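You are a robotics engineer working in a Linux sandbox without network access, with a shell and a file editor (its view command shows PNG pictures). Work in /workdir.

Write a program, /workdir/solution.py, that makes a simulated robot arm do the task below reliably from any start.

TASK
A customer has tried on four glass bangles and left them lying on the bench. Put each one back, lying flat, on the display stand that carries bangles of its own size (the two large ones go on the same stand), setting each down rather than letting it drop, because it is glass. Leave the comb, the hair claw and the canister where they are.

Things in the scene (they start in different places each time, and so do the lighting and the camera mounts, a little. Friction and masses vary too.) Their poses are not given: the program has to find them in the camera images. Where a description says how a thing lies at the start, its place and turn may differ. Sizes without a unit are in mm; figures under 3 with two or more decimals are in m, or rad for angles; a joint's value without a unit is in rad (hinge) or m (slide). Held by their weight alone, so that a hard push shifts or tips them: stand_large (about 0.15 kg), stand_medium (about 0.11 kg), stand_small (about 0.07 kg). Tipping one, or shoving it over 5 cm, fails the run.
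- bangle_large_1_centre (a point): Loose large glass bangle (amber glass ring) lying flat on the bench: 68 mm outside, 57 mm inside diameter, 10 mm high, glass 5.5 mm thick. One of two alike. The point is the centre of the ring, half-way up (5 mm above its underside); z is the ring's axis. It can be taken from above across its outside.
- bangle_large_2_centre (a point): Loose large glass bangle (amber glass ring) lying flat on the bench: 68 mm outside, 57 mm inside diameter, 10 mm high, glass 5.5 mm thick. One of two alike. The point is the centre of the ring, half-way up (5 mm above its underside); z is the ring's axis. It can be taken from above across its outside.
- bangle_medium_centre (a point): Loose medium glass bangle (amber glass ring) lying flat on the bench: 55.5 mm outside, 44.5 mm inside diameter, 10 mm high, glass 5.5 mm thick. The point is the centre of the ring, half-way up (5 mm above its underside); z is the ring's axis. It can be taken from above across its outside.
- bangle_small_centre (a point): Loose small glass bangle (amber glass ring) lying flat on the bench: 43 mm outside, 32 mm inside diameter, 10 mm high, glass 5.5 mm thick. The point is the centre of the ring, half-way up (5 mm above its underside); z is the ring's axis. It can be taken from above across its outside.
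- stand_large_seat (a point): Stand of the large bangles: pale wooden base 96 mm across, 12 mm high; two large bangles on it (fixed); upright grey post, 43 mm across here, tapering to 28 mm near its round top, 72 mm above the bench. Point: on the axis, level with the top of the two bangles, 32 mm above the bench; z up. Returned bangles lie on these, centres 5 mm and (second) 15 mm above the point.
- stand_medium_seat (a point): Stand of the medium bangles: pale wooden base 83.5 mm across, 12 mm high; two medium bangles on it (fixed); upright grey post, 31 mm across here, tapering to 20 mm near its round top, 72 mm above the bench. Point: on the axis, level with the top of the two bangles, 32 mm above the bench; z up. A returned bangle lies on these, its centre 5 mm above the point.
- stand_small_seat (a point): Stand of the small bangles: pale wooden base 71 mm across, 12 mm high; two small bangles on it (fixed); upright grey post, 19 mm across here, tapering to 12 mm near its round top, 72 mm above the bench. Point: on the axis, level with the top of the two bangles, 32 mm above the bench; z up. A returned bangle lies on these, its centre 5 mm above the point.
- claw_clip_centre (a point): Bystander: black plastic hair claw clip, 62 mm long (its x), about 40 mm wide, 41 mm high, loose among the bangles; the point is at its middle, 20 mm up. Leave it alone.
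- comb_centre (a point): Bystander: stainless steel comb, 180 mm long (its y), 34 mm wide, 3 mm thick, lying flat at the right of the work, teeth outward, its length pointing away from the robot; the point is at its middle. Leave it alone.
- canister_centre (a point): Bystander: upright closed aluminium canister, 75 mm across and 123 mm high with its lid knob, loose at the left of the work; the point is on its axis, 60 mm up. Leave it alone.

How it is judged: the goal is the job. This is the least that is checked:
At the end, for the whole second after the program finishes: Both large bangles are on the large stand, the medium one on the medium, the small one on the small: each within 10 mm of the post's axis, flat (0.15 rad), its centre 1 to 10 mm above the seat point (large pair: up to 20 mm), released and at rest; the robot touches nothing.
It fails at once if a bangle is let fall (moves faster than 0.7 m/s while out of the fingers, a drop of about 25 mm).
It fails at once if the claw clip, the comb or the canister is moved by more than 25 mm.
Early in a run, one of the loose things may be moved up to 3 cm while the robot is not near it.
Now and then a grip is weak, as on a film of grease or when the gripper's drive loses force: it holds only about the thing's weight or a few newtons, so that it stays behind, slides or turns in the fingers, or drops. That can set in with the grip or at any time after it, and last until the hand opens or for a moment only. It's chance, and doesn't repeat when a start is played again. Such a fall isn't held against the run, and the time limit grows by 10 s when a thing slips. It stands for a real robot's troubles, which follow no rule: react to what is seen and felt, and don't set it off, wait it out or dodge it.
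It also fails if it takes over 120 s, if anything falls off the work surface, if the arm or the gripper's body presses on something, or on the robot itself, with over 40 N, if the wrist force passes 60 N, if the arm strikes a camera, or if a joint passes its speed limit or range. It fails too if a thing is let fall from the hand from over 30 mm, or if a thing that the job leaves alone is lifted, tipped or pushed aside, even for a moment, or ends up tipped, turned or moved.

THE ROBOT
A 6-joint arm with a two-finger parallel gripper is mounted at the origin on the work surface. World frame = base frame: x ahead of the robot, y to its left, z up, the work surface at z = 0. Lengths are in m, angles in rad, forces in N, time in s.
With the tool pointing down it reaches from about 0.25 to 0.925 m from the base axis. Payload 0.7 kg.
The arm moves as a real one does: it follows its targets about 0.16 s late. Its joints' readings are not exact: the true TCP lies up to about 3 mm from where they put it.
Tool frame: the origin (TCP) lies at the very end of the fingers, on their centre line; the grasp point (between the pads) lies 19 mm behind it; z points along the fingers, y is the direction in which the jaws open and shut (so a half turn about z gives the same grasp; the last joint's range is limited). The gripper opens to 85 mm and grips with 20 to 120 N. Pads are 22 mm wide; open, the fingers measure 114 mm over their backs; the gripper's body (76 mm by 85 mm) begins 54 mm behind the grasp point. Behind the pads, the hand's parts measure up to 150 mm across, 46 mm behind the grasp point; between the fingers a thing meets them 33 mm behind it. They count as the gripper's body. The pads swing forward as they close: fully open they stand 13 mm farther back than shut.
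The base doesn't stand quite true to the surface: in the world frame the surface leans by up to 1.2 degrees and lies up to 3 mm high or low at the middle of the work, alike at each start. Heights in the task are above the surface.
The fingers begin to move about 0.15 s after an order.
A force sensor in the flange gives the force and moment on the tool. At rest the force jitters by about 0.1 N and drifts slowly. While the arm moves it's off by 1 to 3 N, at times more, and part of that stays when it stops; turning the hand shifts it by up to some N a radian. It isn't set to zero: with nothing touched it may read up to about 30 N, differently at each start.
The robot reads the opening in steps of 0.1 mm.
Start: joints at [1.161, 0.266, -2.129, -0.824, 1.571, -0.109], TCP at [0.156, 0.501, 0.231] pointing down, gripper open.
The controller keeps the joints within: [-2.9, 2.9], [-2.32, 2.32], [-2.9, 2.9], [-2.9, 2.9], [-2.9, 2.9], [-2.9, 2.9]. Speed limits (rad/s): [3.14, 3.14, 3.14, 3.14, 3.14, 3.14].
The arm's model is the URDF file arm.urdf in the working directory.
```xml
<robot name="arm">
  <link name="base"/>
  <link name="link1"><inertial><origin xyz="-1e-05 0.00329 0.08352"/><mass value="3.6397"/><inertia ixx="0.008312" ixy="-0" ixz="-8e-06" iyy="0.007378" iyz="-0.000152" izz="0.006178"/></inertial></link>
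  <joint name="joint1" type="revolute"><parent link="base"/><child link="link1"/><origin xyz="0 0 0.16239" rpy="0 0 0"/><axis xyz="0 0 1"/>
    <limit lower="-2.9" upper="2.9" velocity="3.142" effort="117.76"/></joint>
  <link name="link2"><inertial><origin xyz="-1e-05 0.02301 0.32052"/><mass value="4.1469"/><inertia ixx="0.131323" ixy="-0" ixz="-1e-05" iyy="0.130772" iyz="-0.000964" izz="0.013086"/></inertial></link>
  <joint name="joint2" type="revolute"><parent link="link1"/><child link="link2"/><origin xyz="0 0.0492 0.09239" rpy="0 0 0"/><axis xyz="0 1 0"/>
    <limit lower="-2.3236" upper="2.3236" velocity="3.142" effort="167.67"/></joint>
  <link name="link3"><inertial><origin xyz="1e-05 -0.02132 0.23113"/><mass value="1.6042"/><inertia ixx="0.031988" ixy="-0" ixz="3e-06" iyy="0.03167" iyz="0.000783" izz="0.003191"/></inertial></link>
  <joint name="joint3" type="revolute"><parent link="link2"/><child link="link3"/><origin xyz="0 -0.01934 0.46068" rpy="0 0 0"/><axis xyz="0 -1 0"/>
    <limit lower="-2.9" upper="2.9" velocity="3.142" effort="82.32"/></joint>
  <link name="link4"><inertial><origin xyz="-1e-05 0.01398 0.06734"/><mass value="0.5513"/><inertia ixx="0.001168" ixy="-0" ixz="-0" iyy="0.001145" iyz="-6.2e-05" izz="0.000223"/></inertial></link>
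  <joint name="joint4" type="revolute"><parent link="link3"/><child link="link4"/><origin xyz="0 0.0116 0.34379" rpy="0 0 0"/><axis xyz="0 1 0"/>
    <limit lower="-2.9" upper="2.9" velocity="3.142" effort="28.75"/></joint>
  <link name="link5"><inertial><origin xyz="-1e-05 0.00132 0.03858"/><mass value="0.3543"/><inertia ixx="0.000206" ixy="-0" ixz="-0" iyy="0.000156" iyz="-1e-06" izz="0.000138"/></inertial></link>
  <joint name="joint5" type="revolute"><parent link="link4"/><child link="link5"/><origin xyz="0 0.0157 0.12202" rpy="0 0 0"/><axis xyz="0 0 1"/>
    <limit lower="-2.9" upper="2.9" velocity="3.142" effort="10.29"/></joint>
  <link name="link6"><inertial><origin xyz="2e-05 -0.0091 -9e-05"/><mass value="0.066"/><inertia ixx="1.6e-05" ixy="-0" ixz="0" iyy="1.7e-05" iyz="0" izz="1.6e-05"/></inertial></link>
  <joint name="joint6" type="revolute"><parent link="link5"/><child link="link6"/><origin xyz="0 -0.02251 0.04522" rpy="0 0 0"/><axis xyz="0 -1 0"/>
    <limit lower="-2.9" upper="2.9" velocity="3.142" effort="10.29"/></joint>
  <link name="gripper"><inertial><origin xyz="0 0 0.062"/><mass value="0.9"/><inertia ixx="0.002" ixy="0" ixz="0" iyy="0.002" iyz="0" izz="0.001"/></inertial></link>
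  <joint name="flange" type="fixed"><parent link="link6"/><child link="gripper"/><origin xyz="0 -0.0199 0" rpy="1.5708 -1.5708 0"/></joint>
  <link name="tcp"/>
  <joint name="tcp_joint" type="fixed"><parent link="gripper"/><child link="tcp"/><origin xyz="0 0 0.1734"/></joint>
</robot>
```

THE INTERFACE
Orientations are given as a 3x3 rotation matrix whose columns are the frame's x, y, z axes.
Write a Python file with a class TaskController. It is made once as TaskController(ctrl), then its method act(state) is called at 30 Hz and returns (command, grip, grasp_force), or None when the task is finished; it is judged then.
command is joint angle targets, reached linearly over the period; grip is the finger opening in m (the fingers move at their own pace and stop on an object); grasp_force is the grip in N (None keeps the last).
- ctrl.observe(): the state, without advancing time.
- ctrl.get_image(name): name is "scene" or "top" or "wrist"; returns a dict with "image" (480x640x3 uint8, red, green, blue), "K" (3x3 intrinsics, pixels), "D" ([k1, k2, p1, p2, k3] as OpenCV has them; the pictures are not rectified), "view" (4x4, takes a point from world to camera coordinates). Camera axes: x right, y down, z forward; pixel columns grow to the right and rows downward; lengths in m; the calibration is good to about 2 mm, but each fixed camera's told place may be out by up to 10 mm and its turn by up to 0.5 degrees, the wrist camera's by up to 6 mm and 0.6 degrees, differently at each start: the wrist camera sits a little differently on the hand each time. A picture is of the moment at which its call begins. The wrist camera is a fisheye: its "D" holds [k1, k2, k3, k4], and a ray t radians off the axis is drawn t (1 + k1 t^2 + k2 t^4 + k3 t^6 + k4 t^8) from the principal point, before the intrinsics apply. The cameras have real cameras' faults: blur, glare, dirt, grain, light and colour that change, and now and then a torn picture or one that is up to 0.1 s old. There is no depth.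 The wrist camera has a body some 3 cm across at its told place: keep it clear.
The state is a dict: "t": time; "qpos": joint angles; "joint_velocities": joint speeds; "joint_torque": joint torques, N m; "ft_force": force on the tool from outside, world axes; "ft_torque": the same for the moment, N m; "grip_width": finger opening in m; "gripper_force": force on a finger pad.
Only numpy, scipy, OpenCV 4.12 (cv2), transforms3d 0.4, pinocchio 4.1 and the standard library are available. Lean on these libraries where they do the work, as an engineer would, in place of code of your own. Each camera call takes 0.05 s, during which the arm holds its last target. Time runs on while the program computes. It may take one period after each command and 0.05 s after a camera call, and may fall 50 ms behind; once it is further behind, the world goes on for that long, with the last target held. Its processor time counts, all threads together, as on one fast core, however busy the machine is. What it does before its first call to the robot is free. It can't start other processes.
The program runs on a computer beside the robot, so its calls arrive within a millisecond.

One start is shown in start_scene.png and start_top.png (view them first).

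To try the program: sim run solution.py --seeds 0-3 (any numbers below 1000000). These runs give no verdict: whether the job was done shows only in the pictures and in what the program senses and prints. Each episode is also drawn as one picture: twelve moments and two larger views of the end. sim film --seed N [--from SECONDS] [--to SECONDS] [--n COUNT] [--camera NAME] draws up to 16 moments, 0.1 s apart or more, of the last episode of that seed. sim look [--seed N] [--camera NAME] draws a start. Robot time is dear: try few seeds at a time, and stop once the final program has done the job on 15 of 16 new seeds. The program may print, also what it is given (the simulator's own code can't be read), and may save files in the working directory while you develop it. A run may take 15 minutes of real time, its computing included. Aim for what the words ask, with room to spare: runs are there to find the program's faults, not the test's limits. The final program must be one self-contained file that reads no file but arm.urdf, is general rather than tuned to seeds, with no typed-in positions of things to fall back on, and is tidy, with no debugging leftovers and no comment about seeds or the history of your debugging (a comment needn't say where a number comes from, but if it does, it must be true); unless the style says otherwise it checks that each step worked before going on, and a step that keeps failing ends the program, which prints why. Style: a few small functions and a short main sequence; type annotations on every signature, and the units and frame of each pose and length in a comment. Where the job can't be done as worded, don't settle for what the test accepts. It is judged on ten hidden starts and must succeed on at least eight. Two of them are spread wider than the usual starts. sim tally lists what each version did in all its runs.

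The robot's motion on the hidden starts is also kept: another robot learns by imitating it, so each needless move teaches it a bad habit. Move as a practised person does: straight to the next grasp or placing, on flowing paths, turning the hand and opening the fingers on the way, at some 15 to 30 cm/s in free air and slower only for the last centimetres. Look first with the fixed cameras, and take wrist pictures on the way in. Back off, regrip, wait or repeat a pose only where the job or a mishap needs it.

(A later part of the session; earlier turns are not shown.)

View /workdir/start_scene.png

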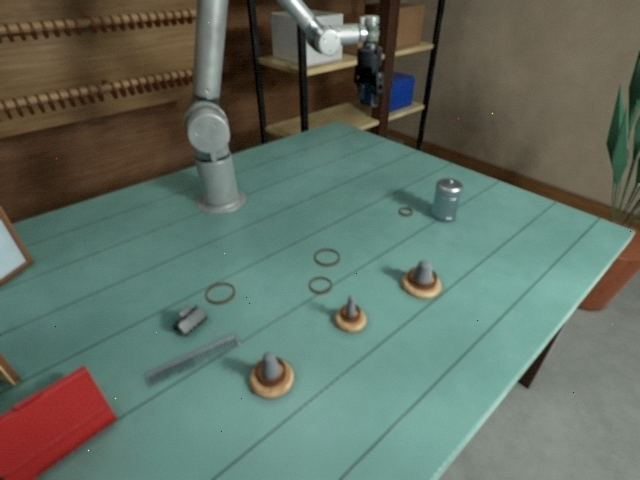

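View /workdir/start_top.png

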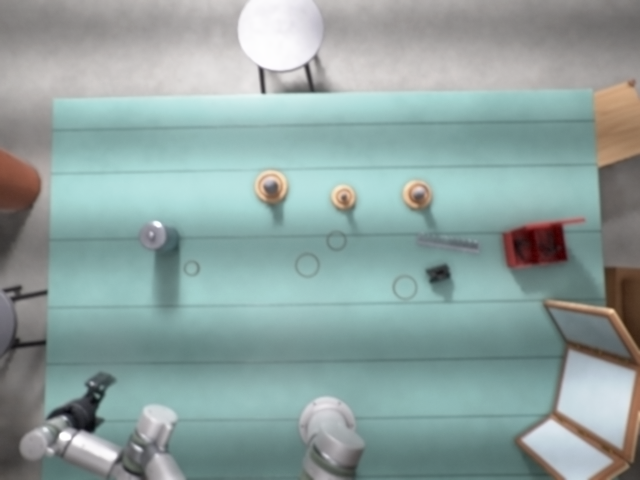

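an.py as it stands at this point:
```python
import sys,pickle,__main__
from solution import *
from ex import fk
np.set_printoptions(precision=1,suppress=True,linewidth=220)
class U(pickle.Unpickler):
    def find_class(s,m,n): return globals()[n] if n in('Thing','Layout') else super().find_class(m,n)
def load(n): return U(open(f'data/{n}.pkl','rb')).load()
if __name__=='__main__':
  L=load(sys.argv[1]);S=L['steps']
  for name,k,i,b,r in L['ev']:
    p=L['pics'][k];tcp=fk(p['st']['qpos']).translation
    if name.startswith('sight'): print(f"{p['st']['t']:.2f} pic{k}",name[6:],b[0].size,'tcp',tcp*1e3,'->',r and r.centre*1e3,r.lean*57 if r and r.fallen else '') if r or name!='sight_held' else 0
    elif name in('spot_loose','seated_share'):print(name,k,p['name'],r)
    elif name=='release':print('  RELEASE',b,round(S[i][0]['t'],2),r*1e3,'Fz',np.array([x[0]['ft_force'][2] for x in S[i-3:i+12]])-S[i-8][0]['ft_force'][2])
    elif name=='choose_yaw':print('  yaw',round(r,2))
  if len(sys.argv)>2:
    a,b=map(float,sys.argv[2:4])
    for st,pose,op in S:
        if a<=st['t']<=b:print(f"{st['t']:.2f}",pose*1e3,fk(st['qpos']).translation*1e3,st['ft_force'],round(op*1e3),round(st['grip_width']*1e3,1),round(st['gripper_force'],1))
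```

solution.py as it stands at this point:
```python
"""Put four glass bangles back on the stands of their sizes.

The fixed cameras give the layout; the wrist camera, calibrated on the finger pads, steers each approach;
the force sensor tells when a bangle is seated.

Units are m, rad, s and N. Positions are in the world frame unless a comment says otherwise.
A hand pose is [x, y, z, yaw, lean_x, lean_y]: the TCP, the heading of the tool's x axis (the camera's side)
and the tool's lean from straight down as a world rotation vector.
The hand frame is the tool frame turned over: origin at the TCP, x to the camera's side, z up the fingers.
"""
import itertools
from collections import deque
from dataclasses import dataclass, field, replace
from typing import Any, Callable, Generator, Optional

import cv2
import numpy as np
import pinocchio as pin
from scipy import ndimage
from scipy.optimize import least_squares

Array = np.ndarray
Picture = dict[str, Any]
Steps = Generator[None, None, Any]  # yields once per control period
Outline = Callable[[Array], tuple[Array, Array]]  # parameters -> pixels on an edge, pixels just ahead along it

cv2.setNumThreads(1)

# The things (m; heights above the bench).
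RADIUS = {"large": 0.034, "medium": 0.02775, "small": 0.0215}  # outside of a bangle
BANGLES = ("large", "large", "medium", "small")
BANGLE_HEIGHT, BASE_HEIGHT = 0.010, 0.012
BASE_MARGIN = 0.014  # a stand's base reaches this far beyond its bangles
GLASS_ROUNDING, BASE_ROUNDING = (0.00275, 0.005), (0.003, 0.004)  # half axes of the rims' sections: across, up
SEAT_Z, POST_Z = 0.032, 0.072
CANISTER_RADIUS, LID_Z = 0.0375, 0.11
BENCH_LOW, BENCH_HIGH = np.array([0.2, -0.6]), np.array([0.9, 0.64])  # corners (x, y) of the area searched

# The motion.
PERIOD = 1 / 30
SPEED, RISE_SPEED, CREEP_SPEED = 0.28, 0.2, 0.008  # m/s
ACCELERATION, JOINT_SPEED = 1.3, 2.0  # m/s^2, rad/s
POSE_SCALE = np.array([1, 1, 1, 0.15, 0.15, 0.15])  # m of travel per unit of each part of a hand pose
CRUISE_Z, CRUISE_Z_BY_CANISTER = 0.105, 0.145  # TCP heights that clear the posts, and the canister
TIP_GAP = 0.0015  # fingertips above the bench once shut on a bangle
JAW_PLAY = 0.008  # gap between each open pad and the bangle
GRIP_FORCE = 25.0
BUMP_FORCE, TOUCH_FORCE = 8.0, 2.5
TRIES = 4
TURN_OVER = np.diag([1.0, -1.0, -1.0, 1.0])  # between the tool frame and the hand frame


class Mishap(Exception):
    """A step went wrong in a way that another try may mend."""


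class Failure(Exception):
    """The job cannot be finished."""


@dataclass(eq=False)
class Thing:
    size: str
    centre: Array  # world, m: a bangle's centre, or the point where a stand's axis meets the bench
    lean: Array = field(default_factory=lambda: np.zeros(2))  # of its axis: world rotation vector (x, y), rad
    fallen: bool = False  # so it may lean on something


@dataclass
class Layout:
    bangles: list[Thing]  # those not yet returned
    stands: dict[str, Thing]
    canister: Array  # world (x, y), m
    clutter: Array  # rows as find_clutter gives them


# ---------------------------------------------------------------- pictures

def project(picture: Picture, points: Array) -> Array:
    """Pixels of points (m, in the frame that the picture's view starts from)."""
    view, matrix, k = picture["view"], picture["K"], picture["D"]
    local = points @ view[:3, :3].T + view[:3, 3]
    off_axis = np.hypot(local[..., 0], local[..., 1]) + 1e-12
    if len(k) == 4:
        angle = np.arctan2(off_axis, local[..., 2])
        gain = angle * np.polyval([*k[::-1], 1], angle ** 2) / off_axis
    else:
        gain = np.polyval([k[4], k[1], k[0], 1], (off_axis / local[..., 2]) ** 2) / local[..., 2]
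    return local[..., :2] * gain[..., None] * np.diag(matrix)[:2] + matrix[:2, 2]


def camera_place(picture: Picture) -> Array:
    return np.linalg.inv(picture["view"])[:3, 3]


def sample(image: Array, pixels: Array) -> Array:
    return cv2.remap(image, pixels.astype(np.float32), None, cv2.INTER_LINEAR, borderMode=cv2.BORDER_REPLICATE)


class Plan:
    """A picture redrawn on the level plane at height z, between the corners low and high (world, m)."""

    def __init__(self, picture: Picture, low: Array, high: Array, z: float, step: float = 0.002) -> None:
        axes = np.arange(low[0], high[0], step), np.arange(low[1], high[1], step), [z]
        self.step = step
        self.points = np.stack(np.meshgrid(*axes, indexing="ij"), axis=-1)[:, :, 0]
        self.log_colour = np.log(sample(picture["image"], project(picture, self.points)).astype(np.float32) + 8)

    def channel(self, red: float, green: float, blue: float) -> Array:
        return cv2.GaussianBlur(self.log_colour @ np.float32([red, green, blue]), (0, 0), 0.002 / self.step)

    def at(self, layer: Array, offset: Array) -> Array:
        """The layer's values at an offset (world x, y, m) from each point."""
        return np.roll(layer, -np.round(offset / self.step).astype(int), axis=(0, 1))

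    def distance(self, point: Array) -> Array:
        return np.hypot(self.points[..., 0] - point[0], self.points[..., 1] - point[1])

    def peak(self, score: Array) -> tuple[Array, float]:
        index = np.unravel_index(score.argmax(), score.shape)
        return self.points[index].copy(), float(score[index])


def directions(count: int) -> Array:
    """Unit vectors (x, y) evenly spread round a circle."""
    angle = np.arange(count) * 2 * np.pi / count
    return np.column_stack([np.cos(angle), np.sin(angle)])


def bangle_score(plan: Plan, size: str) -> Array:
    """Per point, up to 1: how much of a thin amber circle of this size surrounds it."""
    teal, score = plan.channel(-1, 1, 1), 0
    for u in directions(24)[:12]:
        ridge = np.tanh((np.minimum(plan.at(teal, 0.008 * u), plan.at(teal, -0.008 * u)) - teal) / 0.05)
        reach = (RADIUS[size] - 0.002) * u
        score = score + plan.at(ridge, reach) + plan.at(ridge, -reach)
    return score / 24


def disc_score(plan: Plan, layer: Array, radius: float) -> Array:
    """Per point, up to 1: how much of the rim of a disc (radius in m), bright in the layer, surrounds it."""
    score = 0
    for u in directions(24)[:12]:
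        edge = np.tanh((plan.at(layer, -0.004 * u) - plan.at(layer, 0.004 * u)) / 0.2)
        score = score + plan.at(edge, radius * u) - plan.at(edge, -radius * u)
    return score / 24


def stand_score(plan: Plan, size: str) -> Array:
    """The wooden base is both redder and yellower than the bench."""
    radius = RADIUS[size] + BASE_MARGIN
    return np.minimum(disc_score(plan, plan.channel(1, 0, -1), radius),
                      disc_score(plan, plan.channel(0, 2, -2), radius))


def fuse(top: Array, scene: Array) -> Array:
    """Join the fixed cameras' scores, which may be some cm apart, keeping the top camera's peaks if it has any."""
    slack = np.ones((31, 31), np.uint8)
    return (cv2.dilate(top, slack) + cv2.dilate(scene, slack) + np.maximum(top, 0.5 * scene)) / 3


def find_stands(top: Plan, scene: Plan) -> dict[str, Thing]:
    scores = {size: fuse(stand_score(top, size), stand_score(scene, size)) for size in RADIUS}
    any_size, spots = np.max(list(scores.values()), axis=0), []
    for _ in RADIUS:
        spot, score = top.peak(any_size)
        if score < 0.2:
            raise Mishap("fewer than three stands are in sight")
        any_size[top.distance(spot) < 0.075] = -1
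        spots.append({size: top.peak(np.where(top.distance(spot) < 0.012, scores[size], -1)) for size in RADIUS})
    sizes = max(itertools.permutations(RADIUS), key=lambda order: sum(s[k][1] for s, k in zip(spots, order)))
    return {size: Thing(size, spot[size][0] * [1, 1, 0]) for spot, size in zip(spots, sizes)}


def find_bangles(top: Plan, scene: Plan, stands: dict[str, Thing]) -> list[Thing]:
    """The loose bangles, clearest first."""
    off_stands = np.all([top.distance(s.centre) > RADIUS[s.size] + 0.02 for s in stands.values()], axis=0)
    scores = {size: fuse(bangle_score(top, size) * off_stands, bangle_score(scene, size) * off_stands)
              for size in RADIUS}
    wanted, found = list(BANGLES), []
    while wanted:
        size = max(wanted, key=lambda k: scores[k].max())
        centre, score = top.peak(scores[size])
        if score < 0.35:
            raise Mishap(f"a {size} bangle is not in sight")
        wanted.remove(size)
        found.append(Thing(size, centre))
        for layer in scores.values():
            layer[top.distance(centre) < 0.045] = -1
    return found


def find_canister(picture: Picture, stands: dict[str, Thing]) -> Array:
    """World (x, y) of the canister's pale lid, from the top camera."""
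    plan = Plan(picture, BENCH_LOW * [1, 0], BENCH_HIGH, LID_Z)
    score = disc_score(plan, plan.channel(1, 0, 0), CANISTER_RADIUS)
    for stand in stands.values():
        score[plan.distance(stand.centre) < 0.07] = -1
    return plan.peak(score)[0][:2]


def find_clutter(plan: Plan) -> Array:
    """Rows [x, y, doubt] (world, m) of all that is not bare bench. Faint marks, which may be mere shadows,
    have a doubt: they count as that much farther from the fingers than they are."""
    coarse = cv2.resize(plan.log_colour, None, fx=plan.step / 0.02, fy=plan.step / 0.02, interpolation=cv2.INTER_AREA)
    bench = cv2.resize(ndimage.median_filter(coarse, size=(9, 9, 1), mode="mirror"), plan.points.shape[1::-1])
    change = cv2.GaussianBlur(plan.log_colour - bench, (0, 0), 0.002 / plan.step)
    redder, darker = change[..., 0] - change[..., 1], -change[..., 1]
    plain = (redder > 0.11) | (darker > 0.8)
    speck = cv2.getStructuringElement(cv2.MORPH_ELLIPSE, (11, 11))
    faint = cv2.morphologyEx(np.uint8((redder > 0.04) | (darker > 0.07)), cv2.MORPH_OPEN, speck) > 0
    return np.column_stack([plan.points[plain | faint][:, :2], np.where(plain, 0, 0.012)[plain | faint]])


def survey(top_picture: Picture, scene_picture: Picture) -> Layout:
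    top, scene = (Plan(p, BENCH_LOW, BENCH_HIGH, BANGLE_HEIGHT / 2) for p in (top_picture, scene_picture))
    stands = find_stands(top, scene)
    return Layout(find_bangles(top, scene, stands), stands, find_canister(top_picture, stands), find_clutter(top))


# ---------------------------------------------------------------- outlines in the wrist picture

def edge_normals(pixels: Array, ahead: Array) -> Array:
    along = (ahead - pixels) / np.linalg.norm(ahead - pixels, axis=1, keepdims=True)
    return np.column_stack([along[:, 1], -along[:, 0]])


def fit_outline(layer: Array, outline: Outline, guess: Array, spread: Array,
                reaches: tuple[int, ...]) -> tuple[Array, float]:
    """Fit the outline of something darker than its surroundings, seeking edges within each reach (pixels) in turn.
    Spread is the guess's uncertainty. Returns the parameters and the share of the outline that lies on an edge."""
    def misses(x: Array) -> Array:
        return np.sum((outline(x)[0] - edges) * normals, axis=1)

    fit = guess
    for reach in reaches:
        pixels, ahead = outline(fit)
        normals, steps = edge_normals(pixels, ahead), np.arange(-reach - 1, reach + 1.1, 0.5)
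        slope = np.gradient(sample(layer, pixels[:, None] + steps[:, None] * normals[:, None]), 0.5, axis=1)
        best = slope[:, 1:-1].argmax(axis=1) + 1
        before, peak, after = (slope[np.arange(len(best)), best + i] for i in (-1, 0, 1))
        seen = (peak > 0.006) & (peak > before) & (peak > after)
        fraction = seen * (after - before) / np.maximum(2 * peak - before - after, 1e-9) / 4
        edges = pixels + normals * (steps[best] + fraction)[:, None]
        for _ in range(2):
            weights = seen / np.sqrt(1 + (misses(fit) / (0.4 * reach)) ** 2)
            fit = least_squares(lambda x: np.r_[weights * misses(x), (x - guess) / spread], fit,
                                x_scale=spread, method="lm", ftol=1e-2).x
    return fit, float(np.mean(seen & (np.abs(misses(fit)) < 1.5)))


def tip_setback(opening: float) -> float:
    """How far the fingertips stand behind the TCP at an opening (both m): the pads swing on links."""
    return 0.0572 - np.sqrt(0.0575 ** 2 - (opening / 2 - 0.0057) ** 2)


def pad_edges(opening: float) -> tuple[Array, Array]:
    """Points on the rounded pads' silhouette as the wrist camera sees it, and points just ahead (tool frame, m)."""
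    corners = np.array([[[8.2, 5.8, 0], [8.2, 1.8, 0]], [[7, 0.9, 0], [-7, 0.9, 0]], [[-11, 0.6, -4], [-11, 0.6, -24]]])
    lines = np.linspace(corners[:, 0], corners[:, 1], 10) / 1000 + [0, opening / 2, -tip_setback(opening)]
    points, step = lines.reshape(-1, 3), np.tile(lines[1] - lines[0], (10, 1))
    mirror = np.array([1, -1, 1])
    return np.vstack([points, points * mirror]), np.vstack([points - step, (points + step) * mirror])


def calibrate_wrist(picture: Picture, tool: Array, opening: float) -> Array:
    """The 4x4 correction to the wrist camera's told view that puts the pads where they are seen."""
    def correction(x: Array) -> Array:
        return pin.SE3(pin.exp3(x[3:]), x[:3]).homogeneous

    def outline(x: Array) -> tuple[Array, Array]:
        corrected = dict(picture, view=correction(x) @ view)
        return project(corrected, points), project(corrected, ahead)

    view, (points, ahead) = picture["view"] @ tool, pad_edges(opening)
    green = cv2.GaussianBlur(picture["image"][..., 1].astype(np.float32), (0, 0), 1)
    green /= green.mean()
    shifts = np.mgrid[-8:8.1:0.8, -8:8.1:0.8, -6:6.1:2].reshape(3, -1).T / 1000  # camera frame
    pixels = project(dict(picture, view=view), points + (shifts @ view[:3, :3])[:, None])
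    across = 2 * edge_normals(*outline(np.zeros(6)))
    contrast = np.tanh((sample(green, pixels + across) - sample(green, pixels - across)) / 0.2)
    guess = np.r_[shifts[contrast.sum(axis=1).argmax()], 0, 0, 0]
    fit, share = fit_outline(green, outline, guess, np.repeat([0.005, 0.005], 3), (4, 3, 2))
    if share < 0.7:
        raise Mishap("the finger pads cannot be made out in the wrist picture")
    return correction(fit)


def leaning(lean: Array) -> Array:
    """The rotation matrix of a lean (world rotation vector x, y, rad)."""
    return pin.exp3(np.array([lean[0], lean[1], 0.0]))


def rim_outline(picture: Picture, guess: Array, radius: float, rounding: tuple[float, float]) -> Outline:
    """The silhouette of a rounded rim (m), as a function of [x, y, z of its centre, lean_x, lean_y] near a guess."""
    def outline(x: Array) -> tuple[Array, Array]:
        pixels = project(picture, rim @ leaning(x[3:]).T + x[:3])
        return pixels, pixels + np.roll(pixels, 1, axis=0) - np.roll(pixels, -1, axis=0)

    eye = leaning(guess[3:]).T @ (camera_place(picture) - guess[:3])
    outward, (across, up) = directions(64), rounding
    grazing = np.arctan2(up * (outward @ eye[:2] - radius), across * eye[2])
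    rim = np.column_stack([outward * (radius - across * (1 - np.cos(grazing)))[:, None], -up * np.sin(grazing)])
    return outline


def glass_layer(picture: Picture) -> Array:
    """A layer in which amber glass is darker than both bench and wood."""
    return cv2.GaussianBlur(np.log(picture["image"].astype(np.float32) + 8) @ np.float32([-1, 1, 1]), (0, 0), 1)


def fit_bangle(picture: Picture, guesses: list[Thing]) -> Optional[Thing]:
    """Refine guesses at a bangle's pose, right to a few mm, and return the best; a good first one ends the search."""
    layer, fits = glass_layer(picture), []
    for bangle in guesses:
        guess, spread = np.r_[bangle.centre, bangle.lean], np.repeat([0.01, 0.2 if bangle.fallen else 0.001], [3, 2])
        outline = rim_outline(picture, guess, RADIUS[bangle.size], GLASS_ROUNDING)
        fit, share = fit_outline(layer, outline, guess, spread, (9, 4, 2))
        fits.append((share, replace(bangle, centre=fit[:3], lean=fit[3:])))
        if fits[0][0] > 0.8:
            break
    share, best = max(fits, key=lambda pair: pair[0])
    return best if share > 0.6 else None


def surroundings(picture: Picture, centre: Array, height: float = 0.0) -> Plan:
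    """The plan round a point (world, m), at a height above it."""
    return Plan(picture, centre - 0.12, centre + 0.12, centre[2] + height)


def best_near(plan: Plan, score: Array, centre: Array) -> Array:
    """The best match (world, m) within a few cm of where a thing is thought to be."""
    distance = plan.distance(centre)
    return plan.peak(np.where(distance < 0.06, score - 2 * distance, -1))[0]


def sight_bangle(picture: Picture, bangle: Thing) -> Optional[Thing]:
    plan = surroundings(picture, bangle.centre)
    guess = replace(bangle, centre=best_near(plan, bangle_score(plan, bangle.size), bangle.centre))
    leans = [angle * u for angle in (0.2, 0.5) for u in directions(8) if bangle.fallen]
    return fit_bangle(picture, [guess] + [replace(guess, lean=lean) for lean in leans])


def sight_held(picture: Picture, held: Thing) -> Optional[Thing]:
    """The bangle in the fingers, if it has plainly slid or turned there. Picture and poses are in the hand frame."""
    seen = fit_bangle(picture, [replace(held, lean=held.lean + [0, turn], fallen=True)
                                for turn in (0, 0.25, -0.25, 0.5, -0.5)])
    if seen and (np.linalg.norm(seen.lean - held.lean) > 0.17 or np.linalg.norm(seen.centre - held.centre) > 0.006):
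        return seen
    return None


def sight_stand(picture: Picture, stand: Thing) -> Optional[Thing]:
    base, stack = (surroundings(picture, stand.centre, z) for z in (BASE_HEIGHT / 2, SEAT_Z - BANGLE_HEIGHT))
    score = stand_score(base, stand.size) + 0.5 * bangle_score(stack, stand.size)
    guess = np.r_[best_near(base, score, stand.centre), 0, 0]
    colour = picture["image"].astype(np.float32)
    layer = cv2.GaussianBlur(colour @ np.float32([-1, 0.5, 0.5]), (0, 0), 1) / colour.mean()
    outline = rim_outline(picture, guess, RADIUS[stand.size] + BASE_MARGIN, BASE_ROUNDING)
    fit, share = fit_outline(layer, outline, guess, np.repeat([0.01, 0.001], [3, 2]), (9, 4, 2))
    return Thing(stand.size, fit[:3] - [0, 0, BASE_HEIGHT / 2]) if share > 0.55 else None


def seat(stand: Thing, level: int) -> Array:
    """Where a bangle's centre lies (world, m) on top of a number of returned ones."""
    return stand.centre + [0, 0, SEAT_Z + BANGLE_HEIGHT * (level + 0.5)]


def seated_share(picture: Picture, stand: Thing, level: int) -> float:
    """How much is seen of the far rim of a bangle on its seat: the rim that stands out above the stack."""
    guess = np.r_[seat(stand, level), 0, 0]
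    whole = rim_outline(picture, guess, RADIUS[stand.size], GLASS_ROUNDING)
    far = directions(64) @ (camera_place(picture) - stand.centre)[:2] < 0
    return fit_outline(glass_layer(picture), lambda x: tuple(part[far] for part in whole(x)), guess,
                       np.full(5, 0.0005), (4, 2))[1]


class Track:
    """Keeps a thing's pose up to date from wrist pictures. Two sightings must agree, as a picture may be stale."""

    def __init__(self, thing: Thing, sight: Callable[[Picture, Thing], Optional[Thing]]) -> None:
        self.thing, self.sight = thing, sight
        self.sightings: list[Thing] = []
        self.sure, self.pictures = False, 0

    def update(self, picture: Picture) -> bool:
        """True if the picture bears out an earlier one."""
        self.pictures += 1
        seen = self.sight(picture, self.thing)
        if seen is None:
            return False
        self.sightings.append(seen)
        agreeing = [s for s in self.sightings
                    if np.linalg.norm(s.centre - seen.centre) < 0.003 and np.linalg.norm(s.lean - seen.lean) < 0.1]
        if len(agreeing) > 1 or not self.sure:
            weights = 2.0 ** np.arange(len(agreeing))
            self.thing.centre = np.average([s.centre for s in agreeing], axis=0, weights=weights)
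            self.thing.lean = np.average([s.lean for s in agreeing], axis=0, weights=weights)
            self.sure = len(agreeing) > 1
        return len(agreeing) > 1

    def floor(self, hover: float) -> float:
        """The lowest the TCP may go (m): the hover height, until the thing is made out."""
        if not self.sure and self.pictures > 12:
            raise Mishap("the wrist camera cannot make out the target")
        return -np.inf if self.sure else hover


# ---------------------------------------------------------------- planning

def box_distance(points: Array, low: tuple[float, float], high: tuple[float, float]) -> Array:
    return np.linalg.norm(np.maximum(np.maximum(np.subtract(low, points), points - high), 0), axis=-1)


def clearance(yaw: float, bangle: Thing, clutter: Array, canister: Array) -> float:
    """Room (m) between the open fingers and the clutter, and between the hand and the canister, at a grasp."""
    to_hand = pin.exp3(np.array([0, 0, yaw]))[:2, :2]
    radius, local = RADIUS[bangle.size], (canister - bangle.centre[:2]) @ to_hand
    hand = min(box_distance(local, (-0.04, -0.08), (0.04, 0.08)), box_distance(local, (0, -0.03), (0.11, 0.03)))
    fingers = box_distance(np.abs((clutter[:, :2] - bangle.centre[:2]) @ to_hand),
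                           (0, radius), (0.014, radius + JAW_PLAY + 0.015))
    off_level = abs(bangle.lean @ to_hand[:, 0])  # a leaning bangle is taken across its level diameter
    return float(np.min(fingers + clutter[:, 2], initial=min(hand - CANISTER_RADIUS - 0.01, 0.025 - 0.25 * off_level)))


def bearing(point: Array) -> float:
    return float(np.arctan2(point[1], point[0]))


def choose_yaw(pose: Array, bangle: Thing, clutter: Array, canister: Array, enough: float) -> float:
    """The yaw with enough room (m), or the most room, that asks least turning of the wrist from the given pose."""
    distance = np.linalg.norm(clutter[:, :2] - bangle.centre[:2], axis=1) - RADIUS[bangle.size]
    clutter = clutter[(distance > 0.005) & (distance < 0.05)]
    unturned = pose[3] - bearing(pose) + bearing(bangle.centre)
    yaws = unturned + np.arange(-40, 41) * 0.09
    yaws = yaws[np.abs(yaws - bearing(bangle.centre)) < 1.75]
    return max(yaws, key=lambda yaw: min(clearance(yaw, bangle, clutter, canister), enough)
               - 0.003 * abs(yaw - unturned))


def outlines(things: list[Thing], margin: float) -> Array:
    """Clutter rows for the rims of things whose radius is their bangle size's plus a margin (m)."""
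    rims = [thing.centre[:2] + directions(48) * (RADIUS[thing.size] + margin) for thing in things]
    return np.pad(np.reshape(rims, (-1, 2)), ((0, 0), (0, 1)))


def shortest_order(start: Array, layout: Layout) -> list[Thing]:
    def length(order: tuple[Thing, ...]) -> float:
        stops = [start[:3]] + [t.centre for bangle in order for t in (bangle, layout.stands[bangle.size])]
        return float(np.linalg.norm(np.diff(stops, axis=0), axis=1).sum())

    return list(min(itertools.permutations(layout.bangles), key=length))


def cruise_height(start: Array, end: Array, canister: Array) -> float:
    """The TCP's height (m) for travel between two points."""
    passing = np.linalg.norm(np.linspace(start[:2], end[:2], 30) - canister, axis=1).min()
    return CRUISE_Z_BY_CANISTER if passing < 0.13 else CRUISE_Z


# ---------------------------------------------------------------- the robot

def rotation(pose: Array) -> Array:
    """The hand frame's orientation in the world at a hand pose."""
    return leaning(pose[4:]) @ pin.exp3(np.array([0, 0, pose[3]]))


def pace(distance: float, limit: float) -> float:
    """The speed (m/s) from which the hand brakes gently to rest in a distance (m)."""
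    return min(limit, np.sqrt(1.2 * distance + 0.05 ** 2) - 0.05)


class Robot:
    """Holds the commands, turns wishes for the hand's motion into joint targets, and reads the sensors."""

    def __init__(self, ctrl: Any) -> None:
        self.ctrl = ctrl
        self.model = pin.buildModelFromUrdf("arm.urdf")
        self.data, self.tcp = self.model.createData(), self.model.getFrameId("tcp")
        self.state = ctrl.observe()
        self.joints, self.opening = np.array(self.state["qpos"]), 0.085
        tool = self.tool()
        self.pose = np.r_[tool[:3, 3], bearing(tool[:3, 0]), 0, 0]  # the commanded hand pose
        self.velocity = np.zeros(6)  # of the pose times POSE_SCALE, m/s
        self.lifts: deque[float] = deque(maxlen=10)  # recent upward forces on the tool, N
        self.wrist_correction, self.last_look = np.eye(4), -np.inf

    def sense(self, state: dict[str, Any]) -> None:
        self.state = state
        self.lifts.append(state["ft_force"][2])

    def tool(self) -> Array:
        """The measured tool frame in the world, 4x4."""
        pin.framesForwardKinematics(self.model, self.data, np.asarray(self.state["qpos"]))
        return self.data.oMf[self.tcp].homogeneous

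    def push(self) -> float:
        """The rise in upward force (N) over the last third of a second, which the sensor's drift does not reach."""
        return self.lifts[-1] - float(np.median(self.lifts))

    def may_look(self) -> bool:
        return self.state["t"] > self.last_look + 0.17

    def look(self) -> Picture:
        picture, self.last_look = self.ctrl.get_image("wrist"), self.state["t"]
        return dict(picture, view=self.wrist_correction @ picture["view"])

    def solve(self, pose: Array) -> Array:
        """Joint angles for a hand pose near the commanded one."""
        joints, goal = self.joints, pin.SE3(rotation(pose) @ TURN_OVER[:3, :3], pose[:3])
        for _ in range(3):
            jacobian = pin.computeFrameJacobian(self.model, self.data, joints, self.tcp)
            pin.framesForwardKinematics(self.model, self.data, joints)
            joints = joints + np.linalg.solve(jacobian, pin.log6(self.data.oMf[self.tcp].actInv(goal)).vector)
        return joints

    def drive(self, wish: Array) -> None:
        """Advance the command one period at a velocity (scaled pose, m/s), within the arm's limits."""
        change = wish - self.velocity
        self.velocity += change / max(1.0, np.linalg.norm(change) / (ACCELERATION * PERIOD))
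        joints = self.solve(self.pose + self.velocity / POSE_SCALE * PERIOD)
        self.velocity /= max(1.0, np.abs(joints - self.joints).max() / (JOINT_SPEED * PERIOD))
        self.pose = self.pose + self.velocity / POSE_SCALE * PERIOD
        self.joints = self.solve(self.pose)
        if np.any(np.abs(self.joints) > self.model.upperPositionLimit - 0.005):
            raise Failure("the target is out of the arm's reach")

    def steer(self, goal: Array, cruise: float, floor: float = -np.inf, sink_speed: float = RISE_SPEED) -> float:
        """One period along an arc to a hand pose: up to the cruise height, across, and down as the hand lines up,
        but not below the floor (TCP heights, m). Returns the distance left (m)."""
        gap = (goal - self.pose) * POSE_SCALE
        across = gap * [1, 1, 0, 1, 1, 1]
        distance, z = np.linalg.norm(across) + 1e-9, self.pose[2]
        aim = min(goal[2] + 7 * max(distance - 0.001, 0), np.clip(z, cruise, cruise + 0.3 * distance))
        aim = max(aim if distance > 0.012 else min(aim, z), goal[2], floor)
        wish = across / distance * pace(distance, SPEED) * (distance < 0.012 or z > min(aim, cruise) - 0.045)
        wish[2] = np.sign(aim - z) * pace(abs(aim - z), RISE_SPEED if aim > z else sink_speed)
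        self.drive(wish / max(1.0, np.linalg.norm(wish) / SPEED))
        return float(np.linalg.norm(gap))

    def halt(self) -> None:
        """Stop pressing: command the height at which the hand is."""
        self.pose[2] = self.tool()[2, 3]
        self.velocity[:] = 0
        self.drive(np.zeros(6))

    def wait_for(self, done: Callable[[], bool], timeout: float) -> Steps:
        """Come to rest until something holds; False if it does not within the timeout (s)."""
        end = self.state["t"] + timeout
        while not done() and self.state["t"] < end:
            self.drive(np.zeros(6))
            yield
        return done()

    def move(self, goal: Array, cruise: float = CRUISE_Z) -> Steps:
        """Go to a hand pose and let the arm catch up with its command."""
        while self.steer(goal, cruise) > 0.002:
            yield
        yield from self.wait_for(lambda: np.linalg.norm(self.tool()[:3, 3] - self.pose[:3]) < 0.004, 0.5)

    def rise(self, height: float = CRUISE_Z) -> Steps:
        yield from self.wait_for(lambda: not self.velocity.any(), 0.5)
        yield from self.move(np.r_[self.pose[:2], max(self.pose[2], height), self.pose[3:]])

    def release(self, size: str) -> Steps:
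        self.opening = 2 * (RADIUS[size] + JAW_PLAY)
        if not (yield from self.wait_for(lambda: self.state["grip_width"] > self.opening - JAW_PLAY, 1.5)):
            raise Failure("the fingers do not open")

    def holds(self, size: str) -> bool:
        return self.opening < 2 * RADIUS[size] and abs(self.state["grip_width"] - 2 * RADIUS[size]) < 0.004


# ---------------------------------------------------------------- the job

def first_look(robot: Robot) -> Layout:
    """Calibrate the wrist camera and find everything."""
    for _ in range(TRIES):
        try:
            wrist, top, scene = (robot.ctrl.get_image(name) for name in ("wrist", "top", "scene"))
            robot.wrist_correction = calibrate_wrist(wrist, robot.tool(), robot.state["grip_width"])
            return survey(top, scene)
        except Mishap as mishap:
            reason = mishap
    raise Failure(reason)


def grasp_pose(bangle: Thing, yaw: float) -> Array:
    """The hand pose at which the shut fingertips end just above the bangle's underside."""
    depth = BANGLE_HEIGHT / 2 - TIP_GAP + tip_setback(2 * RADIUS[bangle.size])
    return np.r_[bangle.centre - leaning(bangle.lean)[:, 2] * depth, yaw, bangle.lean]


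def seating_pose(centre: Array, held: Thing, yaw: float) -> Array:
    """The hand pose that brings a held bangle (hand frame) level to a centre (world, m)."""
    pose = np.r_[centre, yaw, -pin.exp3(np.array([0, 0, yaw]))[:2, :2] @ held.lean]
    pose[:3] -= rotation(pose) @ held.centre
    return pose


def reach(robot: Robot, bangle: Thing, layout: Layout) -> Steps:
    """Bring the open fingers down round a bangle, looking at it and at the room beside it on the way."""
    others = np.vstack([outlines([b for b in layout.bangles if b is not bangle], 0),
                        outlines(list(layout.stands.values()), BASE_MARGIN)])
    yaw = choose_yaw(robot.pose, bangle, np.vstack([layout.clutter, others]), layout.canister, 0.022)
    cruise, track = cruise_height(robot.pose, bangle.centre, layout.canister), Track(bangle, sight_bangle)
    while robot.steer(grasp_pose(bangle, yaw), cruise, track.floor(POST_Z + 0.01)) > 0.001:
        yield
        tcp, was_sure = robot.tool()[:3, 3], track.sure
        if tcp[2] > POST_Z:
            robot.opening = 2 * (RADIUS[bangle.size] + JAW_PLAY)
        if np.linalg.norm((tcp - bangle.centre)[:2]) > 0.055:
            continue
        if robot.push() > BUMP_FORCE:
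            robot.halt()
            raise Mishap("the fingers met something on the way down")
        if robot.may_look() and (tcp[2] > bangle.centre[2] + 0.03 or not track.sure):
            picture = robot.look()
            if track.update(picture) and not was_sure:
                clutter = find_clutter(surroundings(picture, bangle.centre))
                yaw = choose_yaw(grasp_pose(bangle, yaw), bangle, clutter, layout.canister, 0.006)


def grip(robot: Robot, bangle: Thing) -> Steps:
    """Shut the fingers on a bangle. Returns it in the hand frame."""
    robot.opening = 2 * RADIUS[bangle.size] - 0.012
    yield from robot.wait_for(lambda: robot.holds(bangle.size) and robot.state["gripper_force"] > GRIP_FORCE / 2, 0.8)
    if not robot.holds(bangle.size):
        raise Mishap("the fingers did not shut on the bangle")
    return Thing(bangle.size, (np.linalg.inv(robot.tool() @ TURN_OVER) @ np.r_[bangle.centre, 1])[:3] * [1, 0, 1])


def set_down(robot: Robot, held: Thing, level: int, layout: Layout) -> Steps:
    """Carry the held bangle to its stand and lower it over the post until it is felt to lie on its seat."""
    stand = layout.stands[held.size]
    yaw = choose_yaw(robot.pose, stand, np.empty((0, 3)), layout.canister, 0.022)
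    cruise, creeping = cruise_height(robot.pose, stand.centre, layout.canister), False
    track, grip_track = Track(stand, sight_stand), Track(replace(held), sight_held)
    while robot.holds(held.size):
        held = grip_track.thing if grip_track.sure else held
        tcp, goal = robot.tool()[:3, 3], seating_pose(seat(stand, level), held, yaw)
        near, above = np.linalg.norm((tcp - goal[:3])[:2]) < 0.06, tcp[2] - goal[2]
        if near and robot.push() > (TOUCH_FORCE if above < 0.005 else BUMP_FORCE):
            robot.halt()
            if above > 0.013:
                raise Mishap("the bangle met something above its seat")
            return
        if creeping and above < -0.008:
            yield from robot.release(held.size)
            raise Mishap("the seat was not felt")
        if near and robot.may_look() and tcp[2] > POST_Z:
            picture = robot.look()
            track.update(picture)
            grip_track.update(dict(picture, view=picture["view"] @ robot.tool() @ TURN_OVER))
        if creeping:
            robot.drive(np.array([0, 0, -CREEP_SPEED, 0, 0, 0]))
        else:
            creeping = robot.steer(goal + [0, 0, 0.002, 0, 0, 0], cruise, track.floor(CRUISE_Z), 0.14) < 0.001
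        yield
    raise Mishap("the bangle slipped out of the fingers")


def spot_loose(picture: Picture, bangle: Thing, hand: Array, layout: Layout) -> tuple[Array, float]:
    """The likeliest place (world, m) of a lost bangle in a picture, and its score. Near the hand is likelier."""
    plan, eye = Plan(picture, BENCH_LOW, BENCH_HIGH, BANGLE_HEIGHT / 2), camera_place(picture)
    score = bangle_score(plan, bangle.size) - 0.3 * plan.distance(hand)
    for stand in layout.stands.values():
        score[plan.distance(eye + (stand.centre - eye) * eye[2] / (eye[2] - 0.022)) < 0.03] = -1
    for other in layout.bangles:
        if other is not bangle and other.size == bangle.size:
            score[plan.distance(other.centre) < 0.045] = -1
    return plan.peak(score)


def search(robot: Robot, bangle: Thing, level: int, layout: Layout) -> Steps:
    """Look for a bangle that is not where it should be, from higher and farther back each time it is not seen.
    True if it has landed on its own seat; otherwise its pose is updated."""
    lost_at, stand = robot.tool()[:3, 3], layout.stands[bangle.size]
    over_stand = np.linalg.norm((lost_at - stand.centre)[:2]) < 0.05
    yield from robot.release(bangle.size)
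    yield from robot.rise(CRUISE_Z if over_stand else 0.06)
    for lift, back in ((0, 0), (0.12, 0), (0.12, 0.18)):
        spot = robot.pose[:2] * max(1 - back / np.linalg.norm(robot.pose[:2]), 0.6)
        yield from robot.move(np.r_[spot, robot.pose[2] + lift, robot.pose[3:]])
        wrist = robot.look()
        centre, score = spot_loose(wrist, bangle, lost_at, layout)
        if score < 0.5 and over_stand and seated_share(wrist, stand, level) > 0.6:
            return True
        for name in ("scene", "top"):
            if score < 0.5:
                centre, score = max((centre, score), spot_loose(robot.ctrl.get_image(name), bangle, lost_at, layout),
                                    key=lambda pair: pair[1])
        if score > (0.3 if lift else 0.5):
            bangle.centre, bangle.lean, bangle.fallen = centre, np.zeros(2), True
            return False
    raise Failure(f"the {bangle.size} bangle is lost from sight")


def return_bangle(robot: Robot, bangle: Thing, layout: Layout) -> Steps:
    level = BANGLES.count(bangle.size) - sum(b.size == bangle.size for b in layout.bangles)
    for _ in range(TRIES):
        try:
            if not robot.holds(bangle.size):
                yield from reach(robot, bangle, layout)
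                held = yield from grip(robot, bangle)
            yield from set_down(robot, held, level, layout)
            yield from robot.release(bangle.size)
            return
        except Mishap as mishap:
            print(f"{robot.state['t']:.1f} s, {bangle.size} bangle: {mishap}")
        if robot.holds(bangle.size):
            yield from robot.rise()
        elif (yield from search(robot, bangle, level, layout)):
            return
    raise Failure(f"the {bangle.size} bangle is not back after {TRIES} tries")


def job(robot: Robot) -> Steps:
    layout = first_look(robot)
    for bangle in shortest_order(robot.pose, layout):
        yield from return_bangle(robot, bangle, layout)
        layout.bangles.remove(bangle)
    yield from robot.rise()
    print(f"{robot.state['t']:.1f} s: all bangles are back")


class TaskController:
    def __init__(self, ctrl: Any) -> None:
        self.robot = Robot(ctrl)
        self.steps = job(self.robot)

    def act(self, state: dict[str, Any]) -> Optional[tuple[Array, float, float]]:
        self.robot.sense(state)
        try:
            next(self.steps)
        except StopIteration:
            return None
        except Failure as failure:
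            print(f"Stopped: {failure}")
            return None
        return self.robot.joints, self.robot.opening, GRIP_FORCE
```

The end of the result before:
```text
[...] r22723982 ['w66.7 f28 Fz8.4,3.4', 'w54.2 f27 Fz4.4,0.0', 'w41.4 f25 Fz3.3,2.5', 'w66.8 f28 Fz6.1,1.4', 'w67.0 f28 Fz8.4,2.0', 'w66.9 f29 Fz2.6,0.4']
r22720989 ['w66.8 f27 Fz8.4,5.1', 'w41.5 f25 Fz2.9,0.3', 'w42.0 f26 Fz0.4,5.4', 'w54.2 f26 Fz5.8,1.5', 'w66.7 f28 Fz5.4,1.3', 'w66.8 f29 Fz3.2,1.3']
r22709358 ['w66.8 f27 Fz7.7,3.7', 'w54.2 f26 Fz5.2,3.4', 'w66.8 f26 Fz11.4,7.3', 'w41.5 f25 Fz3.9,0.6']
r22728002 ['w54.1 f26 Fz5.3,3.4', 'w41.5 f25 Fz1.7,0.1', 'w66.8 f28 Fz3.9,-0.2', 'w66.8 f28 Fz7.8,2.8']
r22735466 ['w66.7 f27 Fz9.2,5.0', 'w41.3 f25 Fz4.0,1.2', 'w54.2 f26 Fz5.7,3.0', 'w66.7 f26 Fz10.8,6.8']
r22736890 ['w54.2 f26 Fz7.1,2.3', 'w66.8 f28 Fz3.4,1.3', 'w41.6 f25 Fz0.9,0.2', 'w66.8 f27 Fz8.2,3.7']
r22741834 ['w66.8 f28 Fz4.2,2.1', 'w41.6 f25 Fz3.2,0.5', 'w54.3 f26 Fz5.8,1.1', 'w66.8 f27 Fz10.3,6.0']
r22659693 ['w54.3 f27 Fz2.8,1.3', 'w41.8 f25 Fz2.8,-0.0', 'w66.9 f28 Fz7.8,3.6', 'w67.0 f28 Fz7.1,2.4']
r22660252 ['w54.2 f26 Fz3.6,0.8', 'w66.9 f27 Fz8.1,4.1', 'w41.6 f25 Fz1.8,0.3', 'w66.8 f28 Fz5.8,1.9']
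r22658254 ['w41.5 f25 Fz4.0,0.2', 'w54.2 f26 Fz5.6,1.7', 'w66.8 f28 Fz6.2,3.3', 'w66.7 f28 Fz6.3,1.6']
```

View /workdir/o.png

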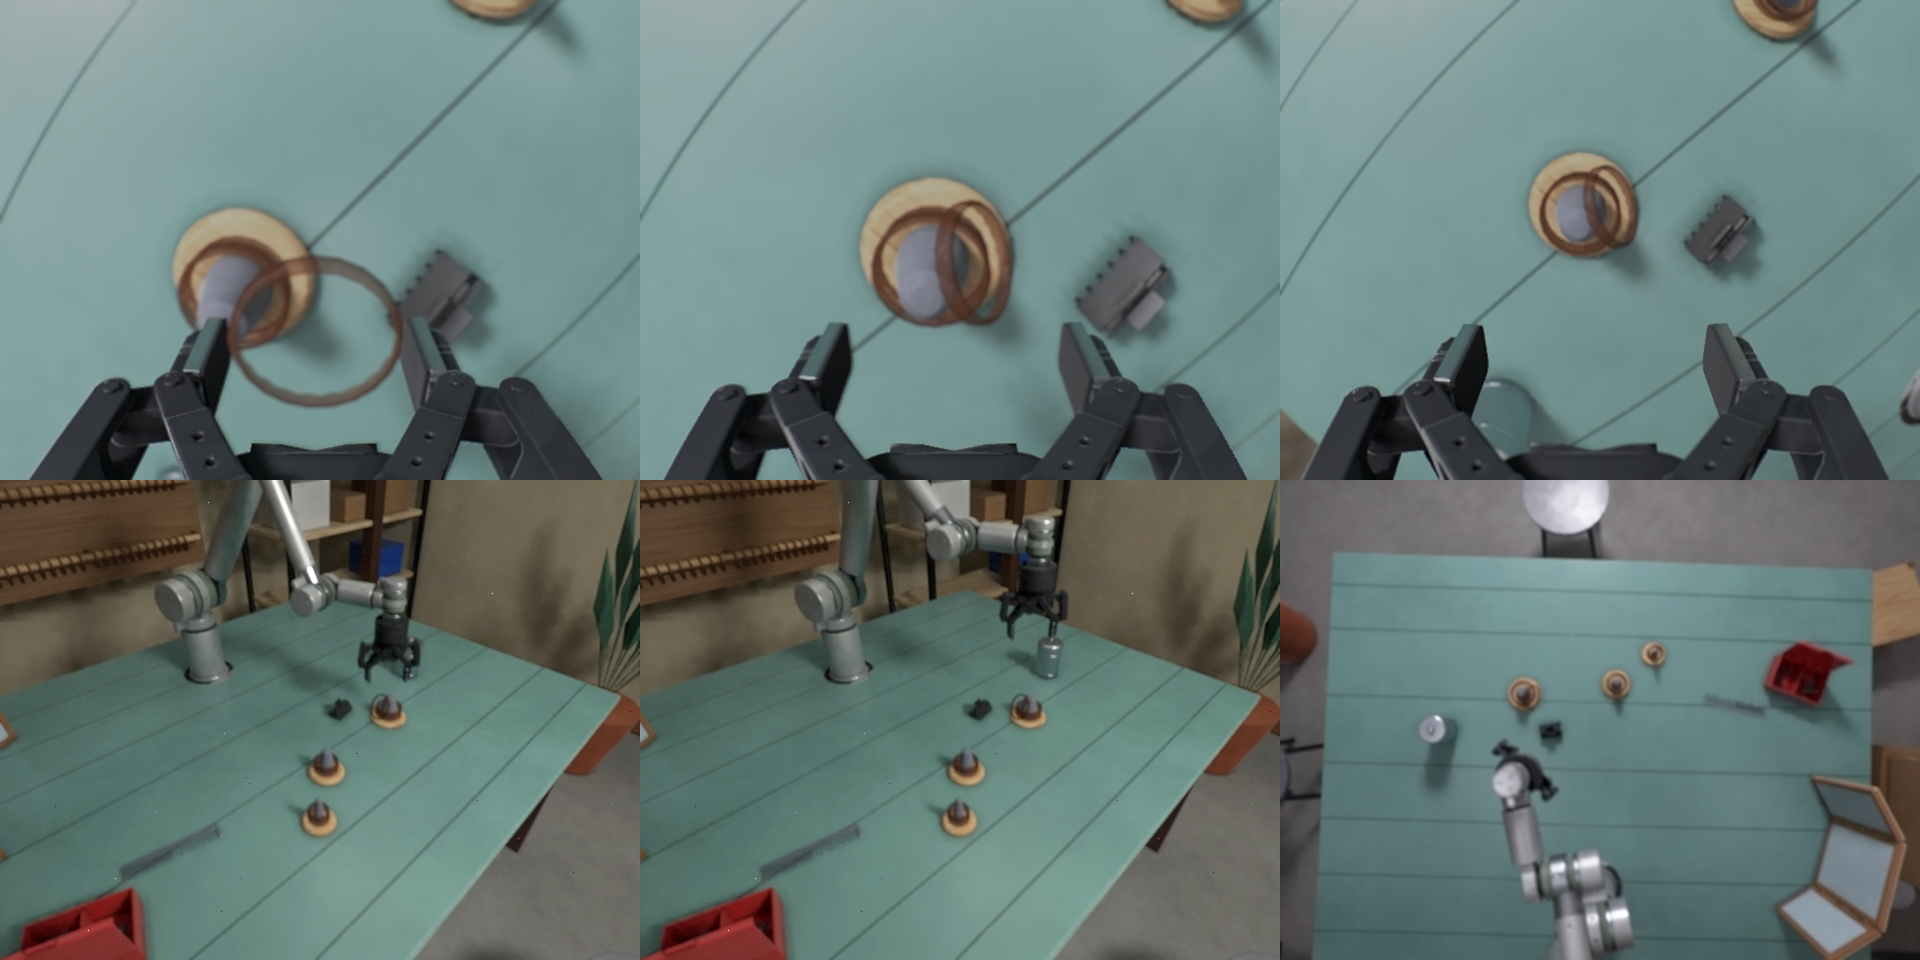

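```bash
cd /workdir; sim tally | tail -4; cat > t5.py <<'E'
from an import *
import re
for n in re.findall(r'LOG (\w+)',open('run.txt').read()):
  L=load(n);C=[e[4] for e in L['ev'] if e[0]=='calibrate_wrist'][-1];S=L['steps'];out=[];last=None;miss=0;tot=0
  for name,k,i,b,r in L['ev']:
    p=L['pics'][k];p=dict(p,view=C@p['view'])
    if name=='after':out.append(f'{b[0].size[0]} {seated_share(p,b[0],r):.2f}/{seated_share(p,b[0],r+1):.2f} dz{dz(b[0],r):.1f} {creep:.2f}s')
    if name=='release':
        rz=r[2];dz=lambda s,l:(rz+.0035+tip_setback(2*RADIUS[s.size])-seat(s,l)[2])*1e3
        j=i-2
        while S[j-1][1][2]-S[j][1][2]<.0004:j-=1
        creep=S[i][0]['t']-S[j][0]['t']
    if name in('sight_stand','sight_bangle'):tot+=1;miss+=r is None
    if name=='sight_held' and r:print('held',k,r)
  print(n,out,miss,tot)
E
python3 t5.py
```

```text
version 4, dev.py: 3 runs, on seeds 0-2; peak wrist force 7 N, highest fall 0 mm, largest shift of a thing to be left alone 0 mm
version 5, dev.py: 3 runs, on seeds 0-2; peak wrist force 7 N, highest fall 0 mm, largest shift of a thing to be left alone 0 mm
version 6, dev.py: 8 runs, on seeds 3-10; peak wrist force 8 N, highest fall 24 mm, largest shift of a thing to be left alone 0 mm
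The program as it stands hasn't run.
held 37 Thing(size='large', centre=array([ 0., -0.,  0.]), lean=array([ 0., -0.]), fallen=True)
r22718407 ['s 0.75/0.28 dz1.9 0.53s', 'm 0.81/0.00 dz0.7 0.60s', 'l 0.94/0.22 dz0.5 0.67s', 'l 1.00/0.00 dz-0.5 0.83s'] 0 52
r22723982 ['l 0.81/0.12 dz0.7 0.73s', 'm 0.91/0.28 dz0.2 0.70s', 's 0.66/0.12 dz1.1 0.70s', 'l 1.00/0.09 dz-0.8 0.87s'] 1 52
r22720989 ['l 0.97/0.06 dz1.6 0.57s', 's 0.94/0.19 dz-5.7 1.43s', 'm 1.00/0.12 dz1.6 0.53s', 'l 1.00/0.09 dz-0.2 0.77s'] 0 49
r22709358 ['l 0.94/0.19 dz1.5 0.60s', 'm 0.94/0.22 dz2.2 0.53s', 'l 0.97/0.19 dz1.8 0.63s', 's 0.75/0.12 dz1.8 0.50s'] 0 39
r22728002 ['m 0.88/0.16 dz1.4 0.60s', 's 0.84/0.00 dz1.1 0.63s', 'l 0.94/0.19 dz0.6 0.70s', 'l 1.00/0.06 dz1.4 0.67s'] 1 42
r22735466 ['l 0.88/0.03 dz1.4 0.63s', 's 0.78/0.06 dz3.0 0.40s', 'm 0.94/0.16 dz2.1 0.57s', 'l 1.00/0.06 dz2.1 0.50s'] 0 43
r22736890 ['m 0.88/0.16 dz3.2 0.33s', 'l 1.00/0.00 dz1.7 0.50s', 's 0.81/0.09 dz1.8 0.40s', 'l 1.00/0.06 dz1.6 0.63s'] 0 45
r22741834 ['l 0.75/0.06 dz0.3 0.60s', 's 0.78/0.03 dz1.0 0.60s', 'm 1.00/0.03 dz0.6 0.63s'] 0 39
```

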